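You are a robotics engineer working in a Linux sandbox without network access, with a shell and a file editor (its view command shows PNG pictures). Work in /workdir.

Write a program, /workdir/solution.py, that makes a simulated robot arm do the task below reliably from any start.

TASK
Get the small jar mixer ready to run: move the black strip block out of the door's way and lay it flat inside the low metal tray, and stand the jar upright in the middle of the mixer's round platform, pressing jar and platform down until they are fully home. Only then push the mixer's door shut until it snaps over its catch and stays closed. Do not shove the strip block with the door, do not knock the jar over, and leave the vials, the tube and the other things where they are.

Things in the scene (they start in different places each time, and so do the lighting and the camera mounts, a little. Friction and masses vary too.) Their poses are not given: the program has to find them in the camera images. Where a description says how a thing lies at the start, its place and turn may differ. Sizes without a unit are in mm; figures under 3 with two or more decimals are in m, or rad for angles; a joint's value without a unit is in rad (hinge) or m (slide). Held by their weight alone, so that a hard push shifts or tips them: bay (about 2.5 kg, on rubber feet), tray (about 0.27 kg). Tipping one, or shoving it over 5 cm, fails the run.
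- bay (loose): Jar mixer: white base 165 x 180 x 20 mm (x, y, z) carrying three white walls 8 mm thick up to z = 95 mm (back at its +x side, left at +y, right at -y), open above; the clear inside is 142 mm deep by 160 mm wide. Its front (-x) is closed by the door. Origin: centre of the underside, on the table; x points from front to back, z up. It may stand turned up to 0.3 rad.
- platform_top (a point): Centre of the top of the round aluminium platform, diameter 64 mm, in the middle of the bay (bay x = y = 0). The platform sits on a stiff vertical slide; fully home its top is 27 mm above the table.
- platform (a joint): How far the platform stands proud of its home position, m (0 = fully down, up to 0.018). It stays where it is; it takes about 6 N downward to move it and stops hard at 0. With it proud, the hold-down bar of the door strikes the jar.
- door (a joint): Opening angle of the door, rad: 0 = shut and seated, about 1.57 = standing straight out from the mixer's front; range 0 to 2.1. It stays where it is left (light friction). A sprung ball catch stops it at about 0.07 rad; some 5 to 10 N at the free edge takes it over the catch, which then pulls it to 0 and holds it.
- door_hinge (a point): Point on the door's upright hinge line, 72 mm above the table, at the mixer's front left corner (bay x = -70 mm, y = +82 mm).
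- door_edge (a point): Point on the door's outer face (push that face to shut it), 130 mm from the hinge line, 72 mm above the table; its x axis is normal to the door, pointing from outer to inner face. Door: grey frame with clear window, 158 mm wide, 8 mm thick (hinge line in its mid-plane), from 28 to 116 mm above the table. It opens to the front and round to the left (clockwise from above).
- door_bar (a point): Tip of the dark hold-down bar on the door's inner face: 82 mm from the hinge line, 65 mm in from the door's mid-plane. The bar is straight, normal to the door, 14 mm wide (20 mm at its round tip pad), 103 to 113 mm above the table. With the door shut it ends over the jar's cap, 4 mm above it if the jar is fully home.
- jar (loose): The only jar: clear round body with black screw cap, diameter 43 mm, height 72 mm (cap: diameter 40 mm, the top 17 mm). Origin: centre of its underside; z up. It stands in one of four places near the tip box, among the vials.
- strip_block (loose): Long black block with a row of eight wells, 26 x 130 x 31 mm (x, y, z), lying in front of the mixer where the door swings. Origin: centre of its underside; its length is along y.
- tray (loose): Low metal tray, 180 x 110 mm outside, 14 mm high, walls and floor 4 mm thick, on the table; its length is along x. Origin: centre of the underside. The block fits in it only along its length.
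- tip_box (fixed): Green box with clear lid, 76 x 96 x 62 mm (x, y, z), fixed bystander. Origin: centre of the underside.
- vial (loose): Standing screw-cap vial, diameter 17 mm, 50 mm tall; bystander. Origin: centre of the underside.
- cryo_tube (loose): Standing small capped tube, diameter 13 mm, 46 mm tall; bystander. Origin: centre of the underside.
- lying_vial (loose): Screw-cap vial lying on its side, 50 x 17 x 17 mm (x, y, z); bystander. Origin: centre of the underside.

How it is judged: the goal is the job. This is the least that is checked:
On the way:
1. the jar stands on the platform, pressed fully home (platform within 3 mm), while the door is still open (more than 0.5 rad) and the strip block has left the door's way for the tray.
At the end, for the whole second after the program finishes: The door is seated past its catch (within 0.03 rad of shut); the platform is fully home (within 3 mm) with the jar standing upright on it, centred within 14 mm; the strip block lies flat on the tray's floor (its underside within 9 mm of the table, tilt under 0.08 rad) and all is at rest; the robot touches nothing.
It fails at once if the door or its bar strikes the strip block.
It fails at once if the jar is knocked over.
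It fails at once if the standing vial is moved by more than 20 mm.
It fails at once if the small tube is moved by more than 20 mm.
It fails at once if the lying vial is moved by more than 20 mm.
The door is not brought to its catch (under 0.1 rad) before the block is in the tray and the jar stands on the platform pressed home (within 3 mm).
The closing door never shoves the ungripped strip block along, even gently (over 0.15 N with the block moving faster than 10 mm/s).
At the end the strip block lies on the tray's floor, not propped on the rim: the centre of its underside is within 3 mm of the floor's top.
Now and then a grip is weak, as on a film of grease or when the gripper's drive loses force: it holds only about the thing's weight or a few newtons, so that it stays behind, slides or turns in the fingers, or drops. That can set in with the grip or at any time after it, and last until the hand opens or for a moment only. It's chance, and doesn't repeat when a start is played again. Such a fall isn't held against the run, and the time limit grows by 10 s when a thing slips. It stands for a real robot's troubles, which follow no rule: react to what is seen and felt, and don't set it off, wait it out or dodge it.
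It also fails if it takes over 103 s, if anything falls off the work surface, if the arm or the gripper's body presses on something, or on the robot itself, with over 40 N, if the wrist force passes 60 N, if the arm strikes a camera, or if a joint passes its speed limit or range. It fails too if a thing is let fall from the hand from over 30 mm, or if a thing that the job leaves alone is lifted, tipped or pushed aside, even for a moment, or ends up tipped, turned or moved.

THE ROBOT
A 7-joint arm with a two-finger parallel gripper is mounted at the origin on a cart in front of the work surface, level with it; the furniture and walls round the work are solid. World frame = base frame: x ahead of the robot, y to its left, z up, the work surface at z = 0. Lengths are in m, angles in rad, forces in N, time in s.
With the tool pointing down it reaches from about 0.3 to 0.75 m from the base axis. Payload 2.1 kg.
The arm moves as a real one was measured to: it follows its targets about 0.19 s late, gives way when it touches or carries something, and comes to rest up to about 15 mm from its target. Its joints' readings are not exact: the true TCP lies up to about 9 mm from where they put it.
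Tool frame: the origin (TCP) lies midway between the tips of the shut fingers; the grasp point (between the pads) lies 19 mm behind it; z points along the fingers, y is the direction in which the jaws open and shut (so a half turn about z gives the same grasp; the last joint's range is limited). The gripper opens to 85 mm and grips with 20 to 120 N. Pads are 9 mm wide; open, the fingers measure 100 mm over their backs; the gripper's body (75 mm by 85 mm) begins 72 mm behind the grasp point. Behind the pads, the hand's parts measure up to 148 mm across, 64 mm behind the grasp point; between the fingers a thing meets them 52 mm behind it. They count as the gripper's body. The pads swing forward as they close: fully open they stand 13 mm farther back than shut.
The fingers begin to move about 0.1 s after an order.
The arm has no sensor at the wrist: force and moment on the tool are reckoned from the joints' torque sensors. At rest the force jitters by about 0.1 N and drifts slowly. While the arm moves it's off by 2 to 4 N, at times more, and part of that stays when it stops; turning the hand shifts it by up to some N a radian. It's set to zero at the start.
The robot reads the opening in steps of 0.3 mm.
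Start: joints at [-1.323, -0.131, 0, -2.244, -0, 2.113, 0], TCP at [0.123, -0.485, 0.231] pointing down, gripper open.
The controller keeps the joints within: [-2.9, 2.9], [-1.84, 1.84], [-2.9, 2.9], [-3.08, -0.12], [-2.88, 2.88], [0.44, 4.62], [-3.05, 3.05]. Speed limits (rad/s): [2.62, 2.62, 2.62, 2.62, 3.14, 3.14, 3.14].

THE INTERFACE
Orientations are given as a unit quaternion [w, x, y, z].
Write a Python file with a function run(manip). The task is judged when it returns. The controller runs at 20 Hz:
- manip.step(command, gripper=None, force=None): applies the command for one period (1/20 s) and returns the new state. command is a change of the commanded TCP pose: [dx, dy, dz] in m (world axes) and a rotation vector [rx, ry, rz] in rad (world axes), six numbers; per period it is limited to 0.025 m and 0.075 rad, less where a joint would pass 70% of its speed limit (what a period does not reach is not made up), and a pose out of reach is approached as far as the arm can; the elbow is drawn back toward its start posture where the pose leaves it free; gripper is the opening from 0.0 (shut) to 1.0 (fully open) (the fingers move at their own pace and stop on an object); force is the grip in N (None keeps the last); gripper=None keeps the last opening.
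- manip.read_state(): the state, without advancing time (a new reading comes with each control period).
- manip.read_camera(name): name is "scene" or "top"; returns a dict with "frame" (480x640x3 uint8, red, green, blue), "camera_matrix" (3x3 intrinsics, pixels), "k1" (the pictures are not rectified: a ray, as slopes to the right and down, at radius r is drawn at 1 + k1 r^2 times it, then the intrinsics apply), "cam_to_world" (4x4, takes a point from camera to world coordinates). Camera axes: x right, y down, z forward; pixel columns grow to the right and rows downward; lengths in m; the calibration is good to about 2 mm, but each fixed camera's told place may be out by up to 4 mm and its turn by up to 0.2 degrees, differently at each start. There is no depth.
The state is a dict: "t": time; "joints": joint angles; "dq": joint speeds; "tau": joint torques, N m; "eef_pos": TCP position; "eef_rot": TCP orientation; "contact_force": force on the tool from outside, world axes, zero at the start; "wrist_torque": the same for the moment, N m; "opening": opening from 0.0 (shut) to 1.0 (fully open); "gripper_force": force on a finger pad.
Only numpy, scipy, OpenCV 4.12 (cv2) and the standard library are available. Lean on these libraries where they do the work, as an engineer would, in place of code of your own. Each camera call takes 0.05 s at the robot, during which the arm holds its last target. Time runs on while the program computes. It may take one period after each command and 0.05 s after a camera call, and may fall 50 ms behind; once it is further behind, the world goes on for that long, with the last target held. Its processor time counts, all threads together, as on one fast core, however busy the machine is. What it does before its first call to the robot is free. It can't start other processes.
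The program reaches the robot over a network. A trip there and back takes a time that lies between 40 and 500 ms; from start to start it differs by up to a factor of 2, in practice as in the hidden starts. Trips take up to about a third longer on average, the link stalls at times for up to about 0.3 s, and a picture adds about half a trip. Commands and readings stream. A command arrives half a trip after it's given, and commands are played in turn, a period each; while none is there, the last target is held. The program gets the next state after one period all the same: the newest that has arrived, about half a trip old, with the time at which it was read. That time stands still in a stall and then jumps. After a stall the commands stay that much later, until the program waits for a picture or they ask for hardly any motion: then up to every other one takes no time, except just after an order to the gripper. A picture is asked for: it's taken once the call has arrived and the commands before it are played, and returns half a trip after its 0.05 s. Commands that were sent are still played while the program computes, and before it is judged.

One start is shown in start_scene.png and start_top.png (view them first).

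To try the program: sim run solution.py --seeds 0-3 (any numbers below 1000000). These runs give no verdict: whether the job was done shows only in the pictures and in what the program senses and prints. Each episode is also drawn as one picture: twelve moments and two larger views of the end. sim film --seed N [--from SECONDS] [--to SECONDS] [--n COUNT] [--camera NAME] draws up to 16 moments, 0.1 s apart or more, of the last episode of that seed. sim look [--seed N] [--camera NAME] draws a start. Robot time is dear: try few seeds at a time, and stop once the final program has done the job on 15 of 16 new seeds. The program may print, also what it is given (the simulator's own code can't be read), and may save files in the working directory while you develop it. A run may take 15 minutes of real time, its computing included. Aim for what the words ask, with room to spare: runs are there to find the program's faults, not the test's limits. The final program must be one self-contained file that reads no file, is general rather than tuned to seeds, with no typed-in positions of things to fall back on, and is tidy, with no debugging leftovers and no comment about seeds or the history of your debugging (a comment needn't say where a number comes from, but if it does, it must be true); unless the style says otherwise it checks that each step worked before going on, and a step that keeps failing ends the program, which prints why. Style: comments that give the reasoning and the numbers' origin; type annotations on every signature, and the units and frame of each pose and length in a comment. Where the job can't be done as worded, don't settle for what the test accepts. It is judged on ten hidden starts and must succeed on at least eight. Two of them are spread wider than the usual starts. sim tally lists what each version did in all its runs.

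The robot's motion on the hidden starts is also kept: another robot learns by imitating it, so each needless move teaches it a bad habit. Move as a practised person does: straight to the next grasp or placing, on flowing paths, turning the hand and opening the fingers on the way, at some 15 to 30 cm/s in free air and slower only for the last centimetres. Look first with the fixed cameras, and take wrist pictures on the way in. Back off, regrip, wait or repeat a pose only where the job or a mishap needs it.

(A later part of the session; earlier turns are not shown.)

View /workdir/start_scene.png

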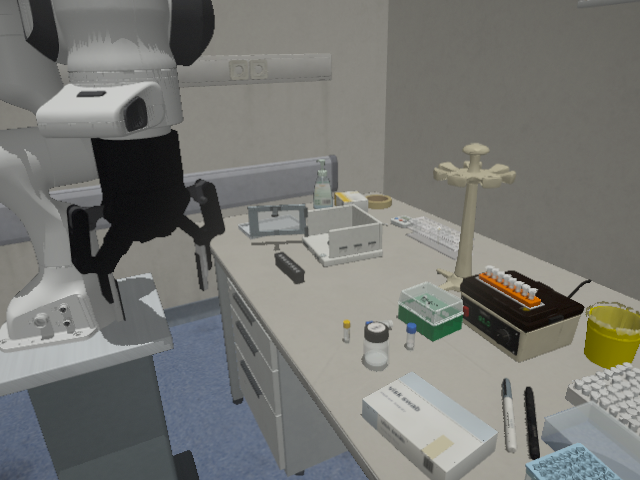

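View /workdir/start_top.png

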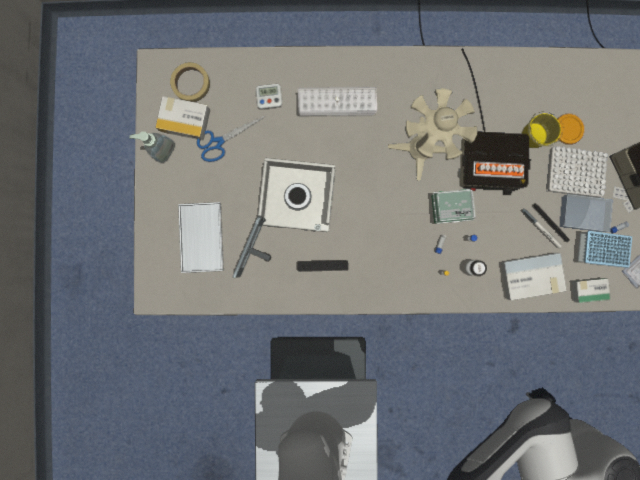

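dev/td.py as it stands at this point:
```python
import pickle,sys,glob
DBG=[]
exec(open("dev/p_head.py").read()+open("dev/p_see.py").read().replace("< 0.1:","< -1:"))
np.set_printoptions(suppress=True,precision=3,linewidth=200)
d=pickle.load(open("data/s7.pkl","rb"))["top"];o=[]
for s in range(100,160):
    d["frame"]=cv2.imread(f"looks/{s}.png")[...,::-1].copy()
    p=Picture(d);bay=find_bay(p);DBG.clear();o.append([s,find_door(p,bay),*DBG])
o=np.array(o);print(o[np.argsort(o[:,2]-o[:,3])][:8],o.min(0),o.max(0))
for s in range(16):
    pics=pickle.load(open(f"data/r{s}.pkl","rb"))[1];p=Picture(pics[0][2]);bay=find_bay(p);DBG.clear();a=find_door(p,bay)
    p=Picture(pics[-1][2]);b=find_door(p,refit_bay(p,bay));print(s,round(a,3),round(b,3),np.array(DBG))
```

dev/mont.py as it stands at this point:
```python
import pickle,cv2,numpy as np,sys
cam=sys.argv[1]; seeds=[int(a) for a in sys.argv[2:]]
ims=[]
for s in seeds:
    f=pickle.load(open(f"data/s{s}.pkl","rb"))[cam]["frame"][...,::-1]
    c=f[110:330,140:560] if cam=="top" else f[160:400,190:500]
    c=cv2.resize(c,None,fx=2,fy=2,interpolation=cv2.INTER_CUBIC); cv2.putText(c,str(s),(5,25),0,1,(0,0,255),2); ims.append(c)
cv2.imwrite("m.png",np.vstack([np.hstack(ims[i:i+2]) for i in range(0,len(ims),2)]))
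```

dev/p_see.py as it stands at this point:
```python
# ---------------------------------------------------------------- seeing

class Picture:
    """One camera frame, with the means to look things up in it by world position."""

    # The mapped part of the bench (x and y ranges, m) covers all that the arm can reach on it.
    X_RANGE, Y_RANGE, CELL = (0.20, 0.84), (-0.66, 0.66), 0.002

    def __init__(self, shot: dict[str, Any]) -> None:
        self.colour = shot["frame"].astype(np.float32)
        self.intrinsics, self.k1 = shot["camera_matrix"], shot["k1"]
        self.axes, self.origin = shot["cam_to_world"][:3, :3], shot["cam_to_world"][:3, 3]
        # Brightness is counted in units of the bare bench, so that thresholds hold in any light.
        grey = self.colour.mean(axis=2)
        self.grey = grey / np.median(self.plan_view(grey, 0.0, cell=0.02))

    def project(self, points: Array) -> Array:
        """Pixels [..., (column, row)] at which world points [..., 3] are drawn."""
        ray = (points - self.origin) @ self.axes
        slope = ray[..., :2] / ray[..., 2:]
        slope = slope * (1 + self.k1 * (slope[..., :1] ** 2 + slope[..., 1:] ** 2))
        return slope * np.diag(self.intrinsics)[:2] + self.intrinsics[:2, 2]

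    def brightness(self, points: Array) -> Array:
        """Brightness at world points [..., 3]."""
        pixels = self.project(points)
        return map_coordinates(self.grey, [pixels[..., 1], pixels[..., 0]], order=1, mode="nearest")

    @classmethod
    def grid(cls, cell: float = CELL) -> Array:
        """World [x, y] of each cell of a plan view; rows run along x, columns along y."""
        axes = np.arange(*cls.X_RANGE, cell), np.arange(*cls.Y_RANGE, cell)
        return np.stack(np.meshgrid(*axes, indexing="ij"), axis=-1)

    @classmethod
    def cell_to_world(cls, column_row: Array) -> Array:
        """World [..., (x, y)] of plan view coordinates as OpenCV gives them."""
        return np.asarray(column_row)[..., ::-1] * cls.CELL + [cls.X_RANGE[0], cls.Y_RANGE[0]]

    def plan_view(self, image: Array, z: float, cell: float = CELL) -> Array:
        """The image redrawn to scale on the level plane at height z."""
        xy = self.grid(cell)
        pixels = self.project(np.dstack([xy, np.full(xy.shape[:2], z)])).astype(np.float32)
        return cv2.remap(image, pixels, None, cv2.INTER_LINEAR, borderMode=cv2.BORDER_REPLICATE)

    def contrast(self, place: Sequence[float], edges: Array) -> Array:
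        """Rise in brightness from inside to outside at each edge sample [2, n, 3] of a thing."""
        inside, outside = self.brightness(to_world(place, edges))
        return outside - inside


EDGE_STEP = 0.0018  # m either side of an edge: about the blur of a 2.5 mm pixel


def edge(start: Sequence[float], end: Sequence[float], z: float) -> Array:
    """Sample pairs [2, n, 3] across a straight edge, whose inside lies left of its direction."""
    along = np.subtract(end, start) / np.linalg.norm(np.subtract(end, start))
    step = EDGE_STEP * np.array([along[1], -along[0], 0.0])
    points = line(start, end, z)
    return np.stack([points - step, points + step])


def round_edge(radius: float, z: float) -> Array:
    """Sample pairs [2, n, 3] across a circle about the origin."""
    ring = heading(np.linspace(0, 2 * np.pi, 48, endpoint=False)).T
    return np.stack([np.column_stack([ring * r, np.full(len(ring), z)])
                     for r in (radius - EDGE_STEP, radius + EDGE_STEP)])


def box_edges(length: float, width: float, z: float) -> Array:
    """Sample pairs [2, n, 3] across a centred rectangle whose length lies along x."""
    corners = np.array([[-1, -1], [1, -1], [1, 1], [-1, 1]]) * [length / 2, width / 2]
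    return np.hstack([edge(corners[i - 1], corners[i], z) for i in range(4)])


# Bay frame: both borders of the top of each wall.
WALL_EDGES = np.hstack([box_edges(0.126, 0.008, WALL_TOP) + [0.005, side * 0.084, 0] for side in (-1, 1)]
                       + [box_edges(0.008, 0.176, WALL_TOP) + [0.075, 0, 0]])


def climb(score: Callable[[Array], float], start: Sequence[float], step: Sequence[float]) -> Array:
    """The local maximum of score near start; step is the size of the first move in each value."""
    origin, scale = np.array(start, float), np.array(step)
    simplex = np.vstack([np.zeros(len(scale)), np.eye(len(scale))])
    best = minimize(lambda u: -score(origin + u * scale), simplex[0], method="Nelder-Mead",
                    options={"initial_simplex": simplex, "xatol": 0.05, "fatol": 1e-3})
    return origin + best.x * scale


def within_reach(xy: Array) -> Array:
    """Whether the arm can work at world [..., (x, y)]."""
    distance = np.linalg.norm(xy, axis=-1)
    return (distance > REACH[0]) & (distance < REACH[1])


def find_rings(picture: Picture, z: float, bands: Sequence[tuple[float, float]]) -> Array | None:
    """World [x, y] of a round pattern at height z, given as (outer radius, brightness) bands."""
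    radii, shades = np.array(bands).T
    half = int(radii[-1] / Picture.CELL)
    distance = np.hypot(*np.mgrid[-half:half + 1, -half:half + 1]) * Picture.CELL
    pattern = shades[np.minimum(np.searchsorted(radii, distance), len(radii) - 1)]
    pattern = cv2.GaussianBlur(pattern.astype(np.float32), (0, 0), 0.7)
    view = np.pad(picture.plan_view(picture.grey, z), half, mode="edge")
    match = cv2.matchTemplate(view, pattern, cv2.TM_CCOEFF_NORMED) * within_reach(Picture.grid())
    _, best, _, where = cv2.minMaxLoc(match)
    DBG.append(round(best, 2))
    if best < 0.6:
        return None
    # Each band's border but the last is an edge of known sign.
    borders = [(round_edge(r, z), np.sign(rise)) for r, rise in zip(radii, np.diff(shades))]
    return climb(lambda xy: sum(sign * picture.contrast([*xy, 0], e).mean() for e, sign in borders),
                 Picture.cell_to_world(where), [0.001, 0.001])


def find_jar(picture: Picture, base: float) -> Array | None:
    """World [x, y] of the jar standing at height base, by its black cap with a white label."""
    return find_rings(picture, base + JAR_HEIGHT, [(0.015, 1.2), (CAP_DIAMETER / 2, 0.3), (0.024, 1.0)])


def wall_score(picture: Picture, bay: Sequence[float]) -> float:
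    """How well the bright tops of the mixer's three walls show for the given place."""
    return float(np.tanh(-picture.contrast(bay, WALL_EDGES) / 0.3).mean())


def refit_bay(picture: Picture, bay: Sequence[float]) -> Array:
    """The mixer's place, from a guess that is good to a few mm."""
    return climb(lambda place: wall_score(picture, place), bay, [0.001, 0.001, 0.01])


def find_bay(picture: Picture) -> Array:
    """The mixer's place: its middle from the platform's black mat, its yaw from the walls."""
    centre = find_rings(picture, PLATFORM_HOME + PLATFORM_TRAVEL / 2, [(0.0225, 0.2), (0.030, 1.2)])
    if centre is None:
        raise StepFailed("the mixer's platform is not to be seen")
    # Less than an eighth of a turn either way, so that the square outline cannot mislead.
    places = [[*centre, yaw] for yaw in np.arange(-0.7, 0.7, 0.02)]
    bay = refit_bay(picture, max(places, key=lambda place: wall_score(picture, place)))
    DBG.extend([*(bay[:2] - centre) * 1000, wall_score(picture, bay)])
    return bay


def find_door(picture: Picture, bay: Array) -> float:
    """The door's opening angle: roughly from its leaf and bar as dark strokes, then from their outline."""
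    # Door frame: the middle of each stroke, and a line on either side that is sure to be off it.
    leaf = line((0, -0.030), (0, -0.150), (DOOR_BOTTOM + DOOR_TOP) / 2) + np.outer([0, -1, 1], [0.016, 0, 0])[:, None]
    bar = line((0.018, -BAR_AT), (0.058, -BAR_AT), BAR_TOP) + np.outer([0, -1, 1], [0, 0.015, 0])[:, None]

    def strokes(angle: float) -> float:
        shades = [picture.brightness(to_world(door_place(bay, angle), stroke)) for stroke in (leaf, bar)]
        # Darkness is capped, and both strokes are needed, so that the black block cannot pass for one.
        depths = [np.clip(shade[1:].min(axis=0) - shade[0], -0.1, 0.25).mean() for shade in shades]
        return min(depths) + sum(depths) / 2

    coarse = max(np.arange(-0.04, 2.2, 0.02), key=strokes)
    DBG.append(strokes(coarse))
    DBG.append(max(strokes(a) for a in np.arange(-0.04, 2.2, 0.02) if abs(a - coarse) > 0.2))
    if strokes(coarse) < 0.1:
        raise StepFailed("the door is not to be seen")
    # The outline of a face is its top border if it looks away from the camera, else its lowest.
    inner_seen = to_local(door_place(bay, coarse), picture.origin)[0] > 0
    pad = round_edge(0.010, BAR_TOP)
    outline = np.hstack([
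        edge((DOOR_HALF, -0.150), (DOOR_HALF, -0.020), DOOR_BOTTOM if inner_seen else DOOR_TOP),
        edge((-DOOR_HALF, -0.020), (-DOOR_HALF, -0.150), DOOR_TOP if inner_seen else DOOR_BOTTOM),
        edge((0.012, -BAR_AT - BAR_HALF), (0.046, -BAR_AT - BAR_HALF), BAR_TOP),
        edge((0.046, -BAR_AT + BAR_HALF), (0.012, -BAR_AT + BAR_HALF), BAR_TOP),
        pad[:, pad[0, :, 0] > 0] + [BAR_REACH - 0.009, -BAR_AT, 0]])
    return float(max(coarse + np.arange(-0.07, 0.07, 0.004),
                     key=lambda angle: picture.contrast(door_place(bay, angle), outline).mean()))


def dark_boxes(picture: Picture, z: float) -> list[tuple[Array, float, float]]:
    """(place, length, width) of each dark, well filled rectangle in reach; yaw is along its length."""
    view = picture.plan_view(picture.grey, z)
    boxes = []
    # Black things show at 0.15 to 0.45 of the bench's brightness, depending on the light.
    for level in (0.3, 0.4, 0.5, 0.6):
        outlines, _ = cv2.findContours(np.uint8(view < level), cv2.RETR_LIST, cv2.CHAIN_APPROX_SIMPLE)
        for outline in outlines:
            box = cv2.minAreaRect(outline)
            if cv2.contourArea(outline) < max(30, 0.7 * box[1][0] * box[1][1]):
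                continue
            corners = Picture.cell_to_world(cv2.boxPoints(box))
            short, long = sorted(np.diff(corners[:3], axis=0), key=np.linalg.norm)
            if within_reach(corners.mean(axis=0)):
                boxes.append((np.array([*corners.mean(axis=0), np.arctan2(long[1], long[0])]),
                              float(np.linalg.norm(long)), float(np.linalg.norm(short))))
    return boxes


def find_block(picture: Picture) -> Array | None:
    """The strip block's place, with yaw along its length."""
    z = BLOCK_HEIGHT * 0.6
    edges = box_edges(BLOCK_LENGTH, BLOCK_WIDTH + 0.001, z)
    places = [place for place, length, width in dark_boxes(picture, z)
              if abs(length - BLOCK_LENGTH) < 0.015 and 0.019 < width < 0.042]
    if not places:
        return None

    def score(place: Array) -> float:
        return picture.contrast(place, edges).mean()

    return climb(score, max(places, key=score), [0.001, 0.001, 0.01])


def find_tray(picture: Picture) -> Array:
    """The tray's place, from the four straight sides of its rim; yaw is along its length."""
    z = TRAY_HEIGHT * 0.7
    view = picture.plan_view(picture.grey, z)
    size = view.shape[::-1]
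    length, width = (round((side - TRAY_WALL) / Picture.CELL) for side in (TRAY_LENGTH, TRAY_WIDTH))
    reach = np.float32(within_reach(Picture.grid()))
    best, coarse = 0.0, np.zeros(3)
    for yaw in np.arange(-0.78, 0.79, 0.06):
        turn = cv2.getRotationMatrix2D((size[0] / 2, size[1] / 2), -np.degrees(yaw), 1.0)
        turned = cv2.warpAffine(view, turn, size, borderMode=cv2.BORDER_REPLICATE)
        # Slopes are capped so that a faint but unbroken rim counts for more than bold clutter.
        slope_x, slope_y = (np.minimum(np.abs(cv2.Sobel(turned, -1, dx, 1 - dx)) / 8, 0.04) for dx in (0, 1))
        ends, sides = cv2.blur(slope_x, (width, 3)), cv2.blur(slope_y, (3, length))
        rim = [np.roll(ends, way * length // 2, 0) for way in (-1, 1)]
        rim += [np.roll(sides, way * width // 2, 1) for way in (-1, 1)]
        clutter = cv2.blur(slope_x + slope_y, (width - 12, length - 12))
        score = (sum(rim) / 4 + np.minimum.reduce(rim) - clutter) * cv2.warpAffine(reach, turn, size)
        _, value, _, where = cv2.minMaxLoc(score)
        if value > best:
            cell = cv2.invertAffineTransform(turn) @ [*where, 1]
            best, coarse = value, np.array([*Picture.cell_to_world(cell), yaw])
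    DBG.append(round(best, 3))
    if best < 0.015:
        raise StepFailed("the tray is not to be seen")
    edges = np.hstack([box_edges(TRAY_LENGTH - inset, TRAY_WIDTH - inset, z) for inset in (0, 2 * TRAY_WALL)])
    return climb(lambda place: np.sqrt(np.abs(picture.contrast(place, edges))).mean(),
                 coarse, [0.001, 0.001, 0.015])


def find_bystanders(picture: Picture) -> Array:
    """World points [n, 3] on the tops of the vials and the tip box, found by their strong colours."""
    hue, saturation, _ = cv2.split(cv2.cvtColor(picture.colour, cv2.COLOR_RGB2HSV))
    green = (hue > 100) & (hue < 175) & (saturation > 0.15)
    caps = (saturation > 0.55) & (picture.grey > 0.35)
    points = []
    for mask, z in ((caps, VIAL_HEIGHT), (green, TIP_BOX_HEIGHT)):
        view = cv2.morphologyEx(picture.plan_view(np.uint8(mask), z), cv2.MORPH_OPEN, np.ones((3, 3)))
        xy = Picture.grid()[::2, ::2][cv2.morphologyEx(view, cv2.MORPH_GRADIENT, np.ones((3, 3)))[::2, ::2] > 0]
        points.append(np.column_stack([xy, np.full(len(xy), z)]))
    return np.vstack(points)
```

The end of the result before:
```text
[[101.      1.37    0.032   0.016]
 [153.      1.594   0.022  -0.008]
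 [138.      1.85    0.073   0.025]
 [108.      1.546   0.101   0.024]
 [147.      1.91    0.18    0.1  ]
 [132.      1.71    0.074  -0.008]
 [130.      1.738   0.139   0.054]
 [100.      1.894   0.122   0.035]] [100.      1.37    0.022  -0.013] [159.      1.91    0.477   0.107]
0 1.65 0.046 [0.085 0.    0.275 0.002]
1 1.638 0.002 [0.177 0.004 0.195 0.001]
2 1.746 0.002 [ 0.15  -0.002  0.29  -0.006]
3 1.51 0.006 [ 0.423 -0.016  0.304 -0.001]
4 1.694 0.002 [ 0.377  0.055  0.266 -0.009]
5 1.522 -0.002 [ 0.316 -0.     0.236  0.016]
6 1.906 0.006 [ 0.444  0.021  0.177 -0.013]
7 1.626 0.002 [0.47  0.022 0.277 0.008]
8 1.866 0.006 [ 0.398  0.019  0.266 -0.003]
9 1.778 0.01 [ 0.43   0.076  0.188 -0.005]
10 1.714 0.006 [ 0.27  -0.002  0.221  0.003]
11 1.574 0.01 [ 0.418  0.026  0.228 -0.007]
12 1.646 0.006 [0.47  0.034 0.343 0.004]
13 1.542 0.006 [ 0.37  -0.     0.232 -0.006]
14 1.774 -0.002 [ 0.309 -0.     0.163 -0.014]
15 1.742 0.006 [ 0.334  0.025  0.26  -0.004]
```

```bash
cd /workdir; python3 - <<'E'
import cv2,numpy as np,pickle
ims=[]
for s in (101,153,138,108,147,132,130,117,100,0,4,143):
    f=cv2.imread(f"looks/{s}.png") if s>20 else pickle.load(open(f"data/s{s}.pkl","rb"))["top"]["frame"][...,::-1]
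    im=cv2.resize(f[170:300,210:370],None,fx=3,fy=3,interpolation=cv2.INTER_CUBIC);cv2.putText(im,str(s),(5,25),0,1,(0,0,255),2);ims.append(im)
cv2.imwrite("m.png",np.vstack([np.hstack(ims[i:i+4]) for i in (0,4,8)]))
E
```

View /workdir/m.png

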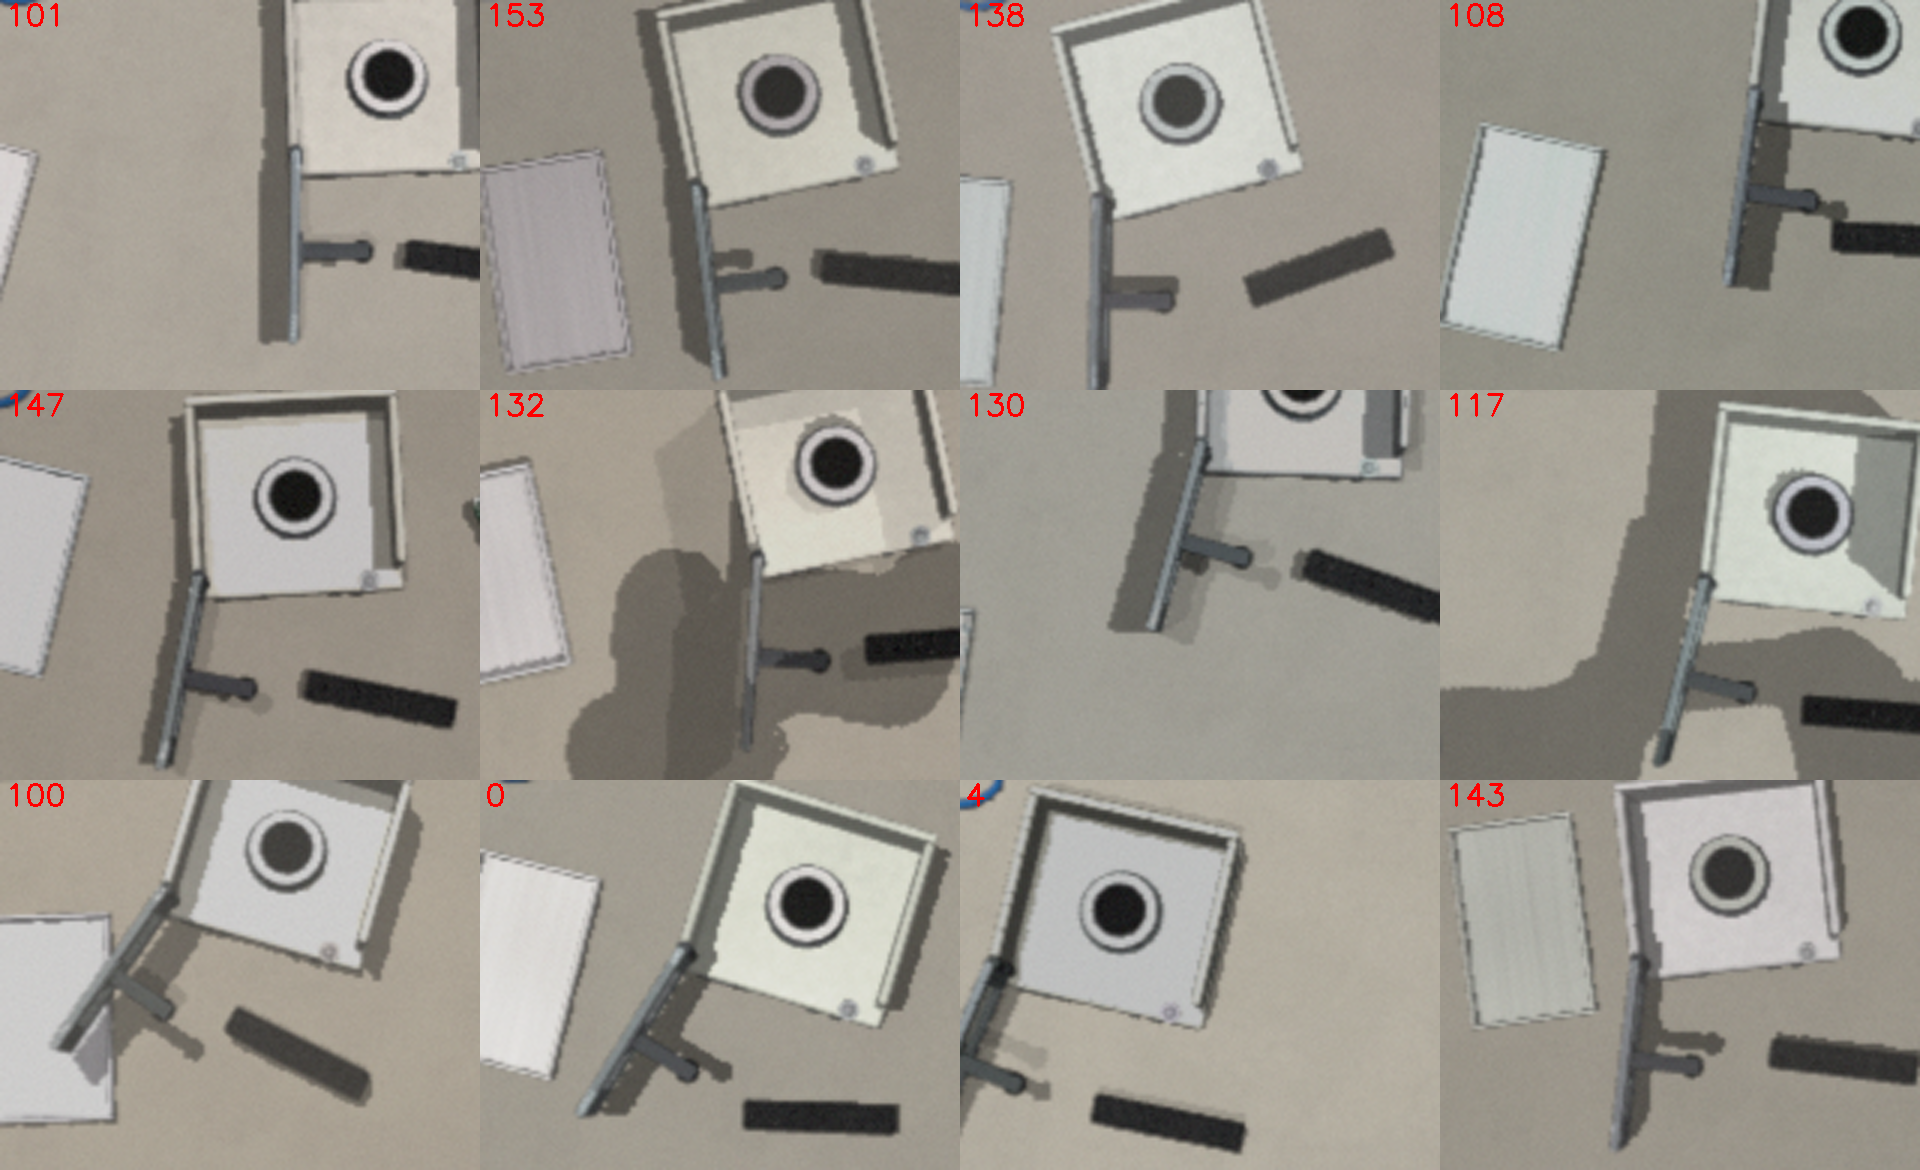

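```bash
cd /workdir; python3 - <<'E'
import cv2,numpy as np,pickle
ims=[]
for s in (101,153,138,108,147,132,130,117,100,0,4,143,-1,-5,-12,-14):
    f=cv2.imread(f"looks/{s}.png") if s>20 else (pickle.load(open(f"data/s{s}.pkl","rb"))["top"] if s>=0 else pickle.load(open(f"data/r{-s}.pkl","rb"))[1][-1][2])["frame"][...,::-1]
    f=cv2.GaussianBlur(f.astype(np.float32),(0,0),.6); b=(f[...,0]-f[...,2])/(f[...,0]+f[...,2]+20); b=b[170:300,210:370]; b-=np.median(b)
    im=cv2.resize(np.uint8(np.clip(80+b*1200,0,255)),None,fx=3,fy=3,interpolation=cv2.INTER_CUBIC);cv2.putText(im,str(s),(5,25),0,1,255,2);ims.append(im)
cv2.imwrite("m.png",np.vstack([np.hstack(ims[i:i+4]) for i in (0,4,8,12)]))
E
```

View /workdir/m.png

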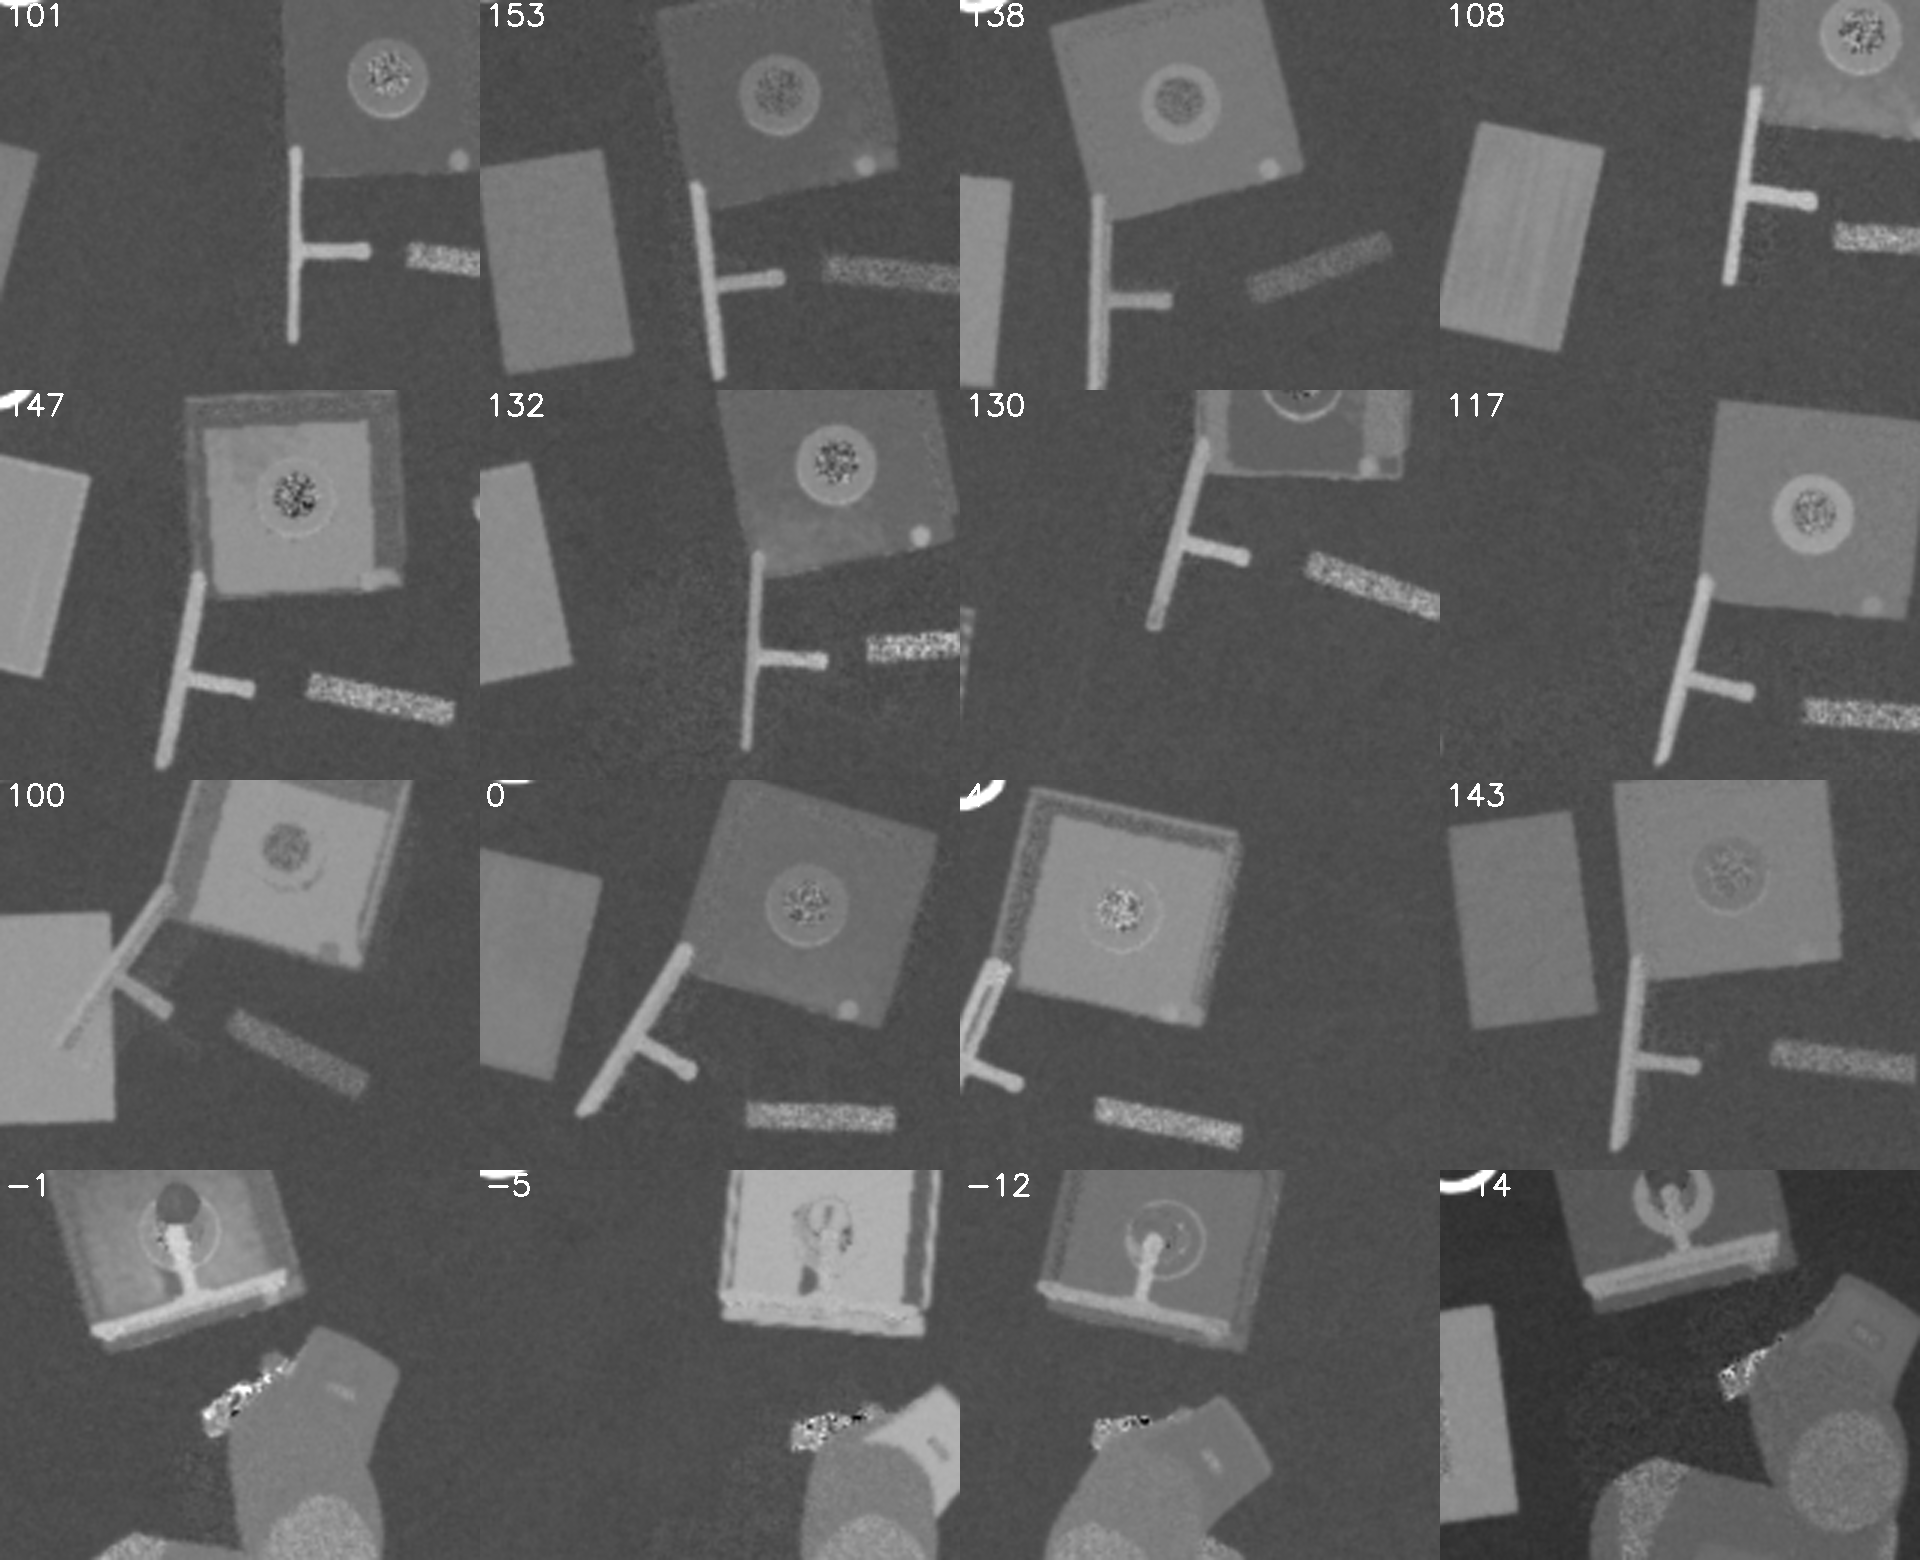

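```bash
cd /workdir; python3 - <<'E'
s=open("dev/p_see.py").read()
s=s.replace('''        self.grey = grey / np.median(self.plan_view(grey, 0.0, cell=0.02))
''','''        self.grey = grey / np.median(self.plan_view(grey, 0.0, cell=0.02))
        # The bench is warmer in tone than the metal things on it, and shadows leave the tone alone.
        red, _, blue = cv2.split(cv2.GaussianBlur(self.colour, (0, 0), 0.6))
        self.warmth = (red - blue) / (red + blue + 20)
''')
a=s.index("    def brightness"); b=s.index("    @classmethod")
s=s[:a]+s[b:]
s=s.replace('''    def contrast(self, place: Sequence[float], edges: Array) -> Array:
        """Rise in brightness from inside to outside at each edge sample [2, n, 3] of a thing."""
        inside, outside = self.brightness(to_world(place, edges))
''','''    def contrast(self, image: Array, place: Sequence[float], edges: Array) -> Array:
        """The image's rise from inside to outside at each sample pair [2, n, 3] of a thing's edges."""
        pixels = self.project(to_world(place, edges))
        inside, outside = map_coordinates(image, [pixels[..., 1], pixels[..., 0]], order=1, mode="nearest")
''')
s=s.replace("picture.contrast(","picture.contrast(picture.grey, ")
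s=s.replace('''    def cell_to_world(cls, column_row: Array) -> Array:''','''    def cell_to_world(cls, column_row: Array, cell: float = CELL) -> Array:''').replace("[..., ::-1] * cls.CELL","[..., ::-1] * cell")
a=s.index("def find_door"); b=s.index("def dark_boxes")
s=s[:a]+'''def find_door(picture: Picture, bay: Array, shut: bool) -> float:
    """The door's opening angle, from the outline of its leaf and bar.

    Open, it is told from the bench and from shadows by its tone; shut or nearly so, it is told from
    the mixer's white base by its darkness.
    """
    image, angles, least = (picture.grey, (-0.05, 0.5), 0.1) if shut else (picture.warmth, (0.4, 2.2), 0.01)
    # Door frame: the bar's sides and the far half of its round pad.
    pad = round_edge(0.010, BAR_TOP)
    bar = [edge((0.012, -BAR_AT - BAR_HALF), (0.046, -BAR_AT - BAR_HALF), BAR_TOP),
           edge((0.046, -BAR_AT + BAR_HALF), (0.012, -BAR_AT + BAR_HALF), BAR_TOP),
           pad[:, pad[0, :, 0] > 0] + [BAR_REACH - 0.009, -BAR_AT, 0]]
    # The outline of a face is its top border if it looks away from the camera, else its lowest.
    outlines = {
        inner_seen: np.hstack(bar + [
            edge((DOOR_HALF, -0.150), (DOOR_HALF, -0.020), DOOR_BOTTOM if inner_seen else DOOR_TOP),
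            edge((-DOOR_HALF, -0.020), (-DOOR_HALF, -0.150), DOOR_TOP if inner_seen else DOOR_BOTTOM)])
        for inner_seen in (False, True)}

    def score(angle: Array) -> float:
        door = door_place(bay, angle[0])
        return picture.contrast(image, door, outlines[bool(to_local(door, picture.origin)[0] > 0)]).mean()

    angle = climb(score, max(np.arange(*angles, 0.012)[:, None], key=score), [0.006])
    DBG.extend([score(angle), max([score([a]) for a in np.arange(*angles, 0.012) if abs(a - angle[0]) > 0.05 * (1 if shut else 3)])])
    if score(angle) < least:
        raise StepFailed(f"the door is not to be seen {'near its catch' if shut else 'open'}")
    return float(angle[0])


'''+s[b:]
a=s.index("def find_tray"); b=s.index("def find_bystanders")
s=s[:a]+'''def find_tray(picture: Picture) -> Array:
    """The tray's place, as a cool rectangle of its size on the warm bench; yaw is along its length."""
    z, cell = TRAY_HEIGHT / 2, 0.005
    view = picture.plan_view(cv2.blur(picture.warmth, (2, 2), anchor=(0, 0)), z, cell)
    size, length, width = view.shape[::-1], round(TRAY_LENGTH / cell), round(TRAY_WIDTH / cell)
    reach = np.float32(within_reach(Picture.grid(cell)))
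    best, coarse = 0.0, np.zeros(3)
    for yaw in np.arange(-np.pi / 2, np.pi / 2, 0.06):
        turn = cv2.getRotationMatrix2D((size[0] / 2, size[1] / 2), -np.degrees(yaw), 1.0)
        turned = cv2.warpAffine(view, turn, size, borderMode=cv2.BORDER_REPLICATE)
        # Steps in tone are capped, so that a faint but unbroken rim counts for more than bold clutter.
        step_x, step_y = (np.clip(cv2.Sobel(turned, -1, dx, 1 - dx) / 4, -0.03, 0.03) for dx in (0, 1))
        ends, sides = cv2.blur(step_x, (width, 1)), cv2.blur(step_y, (1, length))
        rim = [way * np.roll(ends, -way * length // 2, 0) for way in (-1, 1)]
        rim += [way * np.roll(sides, -way * width // 2, 1) for way in (-1, 1)]
        score = (sum(rim) / 4 + np.minimum.reduce(rim)) / 2 * cv2.warpAffine(reach, turn, size)
        _, value, _, where = cv2.minMaxLoc(score)
        if value > best:
            centre = Picture.cell_to_world(cv2.invertAffineTransform(turn) @ [*where, 1], cell)
            best, coarse = value, np.array([*centre, yaw])
    DBG.append(best)
    if best < 0.008:
        raise StepFailed("the tray is not to be seen")
    edges = box_edges(TRAY_LENGTH + 0.001, TRAY_WIDTH + 0.002, z)  # a little of the walls' sides shows
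    return climb(lambda place: picture.contrast(picture.warmth, place, edges).clip(-0.05, 0.05).mean(),
                 coarse, [0.002, 0.002, 0.02])


'''.replace("cv2.blur(picture.warmth, (2, 2), anchor=(0, 0))","picture.warmth")+s[b:]
s=s.replace('"fatol": 1e-3','"fatol": np.inf')
open("dev/p_see.py","w").write(s)
E
cat > dev/td.py <<'E'
import pickle,sys,glob,time
DBG=[]
exec(open("dev/p_head.py").read()+open("dev/p_see.py").read())
np.set_printoptions(suppress=True,precision=3,linewidth=200)
d=pickle.load(open("data/s7.pkl","rb"))["top"];o=[];ims=[]
for s in [*range(16),*range(100,160)]:
    if s>=100: d["frame"]=cv2.imread(f"looks/{s}.png")[...,::-1].copy();e=d
    else: e=pickle.load(open(f"data/s{s}.pkl","rb"))["top"]
    p=Picture(e);bay=find_bay(p);DBG.clear();a=find_door(p,bay,False);t=time.process_time();tr=find_tray(p);o.append([s,a,*DBG,*tr,time.process_time()-t]);b=find_block(p);j=find_jar(p,0)
    S=2; im=cv2.resize(e["frame"][...,::-1],None,fx=S,fy=S,interpolation=cv2.INTER_CUBIC)
    def dr(P,c=(0,0,255)):
        for u in (p.project(P)+.5)*S-.5: im[int(round(u[1])),int(round(u[0]))]=c
    dr(to_world(b,box_edges(.13,.026,.031).mean(0)));dr(to_world(tr,box_edges(.18,.11,.014).mean(0)));dr(to_world([*j,0],round_edge(.02,.072).mean(0)),(0,255,0))
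    dr(to_world(door_place(bay,a),np.vstack([line((0,0),(0,-.158),.116,.001),line((0,-.082),(.065,-.082),.113,.001)])),(0,255,255))
    im=im[175*S:305*S,135*S:385*S].copy(); cv2.putText(im,str(s),(5,25),0,1,(0,0,255),2); ims.append(im)
o=np.array(o);print(o[:16]);k=np.argsort(o[:,2]-o[:,3])[:8];l=np.argsort(o[:,4])[:8];print(o[k],o[l],o.min(0),o.max(0),sep="\n")
ims=[ims[i] for i in [*k,*l,17,33,48,16]];cv2.imwrite("m.png",np.vstack([np.hstack(ims[i:i+4]) for i in range(0,20,4)]))
for s in range(16):
    pics=pickle.load(open(f"data/r{s}.pkl","rb"))[1];p=Picture(pics[0][2]);bay=find_bay(p);DBG.clear()
    p=Picture(pics[-1][2]);b=find_door(p,refit_bay(p,bay),True);print(s,round(b,3),np.array(DBG))
E
python3 dev/td.py
```

View /workdir/m.png

```text
[[ 0.     1.845  0.035  0.001  0.028  0.572  0.272 -0.236  0.076]
 [ 1.     1.637  0.048  0.002  0.03   0.464  0.407  0.144  0.08 ]
 [ 2.     1.755  0.044  0.001  0.03   0.507  0.244  0.085  0.089]
 [ 3.     1.532  0.035  0.003  0.03   0.457  0.34   0.044  0.074]
 [ 4.     1.763  0.034  0.002  0.026  0.482  0.374  0.14   0.061]
 [ 5.     1.523  0.041  0.004  0.03   0.489  0.39   0.234  0.067]
 [ 6.     1.915  0.027  0.001  0.022  0.469  0.22   0.238  0.072]
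 [ 7.     1.636  0.038  0.003  0.027  0.54   0.338 -0.026  0.089]
 [ 8.     1.87   0.037  0.001  0.03   0.501  0.335 -0.157  0.09 ]
 [ 9.     1.779  0.044  0.002  0.03   0.589  0.356  0.164  0.079]
 [10.     1.71   0.032  0.001  0.03   0.454  0.26   0.127  0.079]
 [11.     1.579  0.043  0.003  0.03   0.585  0.319 -0.112  0.076]
 [12.     1.655  0.035  0.002  0.025  0.476  0.404 -0.122  0.077]
 [13.     1.533  0.037  0.003  0.03   0.542  0.258 -0.033  0.078]
 [14.     1.769  0.037  0.001  0.03   0.528  0.292  0.121  0.082]
 [15.     1.742  0.033  0.     0.029  0.442  0.373  0.221  0.079]]
[[100.      1.887   0.011   0.004   0.027   0.505   0.22    0.011   0.079]
 [131.      1.503   0.024   0.008   0.03    0.475   0.31   -0.227   0.078]
 [121.      1.714   0.02    0.004   0.03    0.449   0.284  -0.057   0.056]
 [136.      1.81    0.021   0.005   0.027   0.589   0.249  -0.049   0.09 ]
 [148.      1.661   0.024   0.007   0.03    0.575   0.213  -0.116   0.048]
 [103.      1.833   0.022   0.004   0.022   0.539   0.34    0.206   0.078]
 [115.      1.495   0.021   0.003   0.028   0.489   0.33   -0.205   0.055]
 [151.      1.701   0.02    0.002   0.029   0.507   0.353  -0.058   0.047]]
[[113.      1.676   0.026   0.005   0.021   0.55    0.234  -0.215   0.058]
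 [157.      1.635   0.026   0.004   0.021   0.505   0.318   0.158   0.06 ]
 [128.      1.524   0.026   0.003   0.021   0.497   0.223   0.11    0.079]
 [  6.      1.915   0.027   0.001   0.022   0.469   0.22    0.238   0.072]
 [103.      1.833   0.022   0.004   0.022   0.539   0.34    0.206   0.078]
 [150.      1.784   0.028   0.005   0.024   0.559   0.214   0.101   0.05 ]
 [119.      1.8     0.032   0.004   0.024   0.423   0.327   0.09    0.064]
 [ 12.      1.655   0.035   0.002   0.025   0.476   0.404  -0.122   0.077]]
[ 0.     1.495  0.011  0.     0.021  0.405  0.187 -0.278  0.047]
[159.      1.915   0.048   0.008   0.03    0.602   0.407   0.238   0.09 ]
0 0.045 [0.303 0.111]
1 0.003 [0.277 0.103]
2 0.0 [0.288 0.098]
3 0.007 [0.381 0.14 ]
4 0.004 [0.189 0.086]
5 -0.002 [0.288 0.095]
6 0.008 [0.17  0.079]
7 0.003 [0.327 0.129]
8 0.004 [0.269 0.099]
9 0.003 [0.203 0.119]
10 0.005 [0.353 0.119]
11 0.009 [0.264 0.107]
12 0.007 [0.349 0.155]
13 0.005 [0.268 0.091]
14 -0.003 [0.175 0.08 ]
15 0.007 [0.227 0.131]
```

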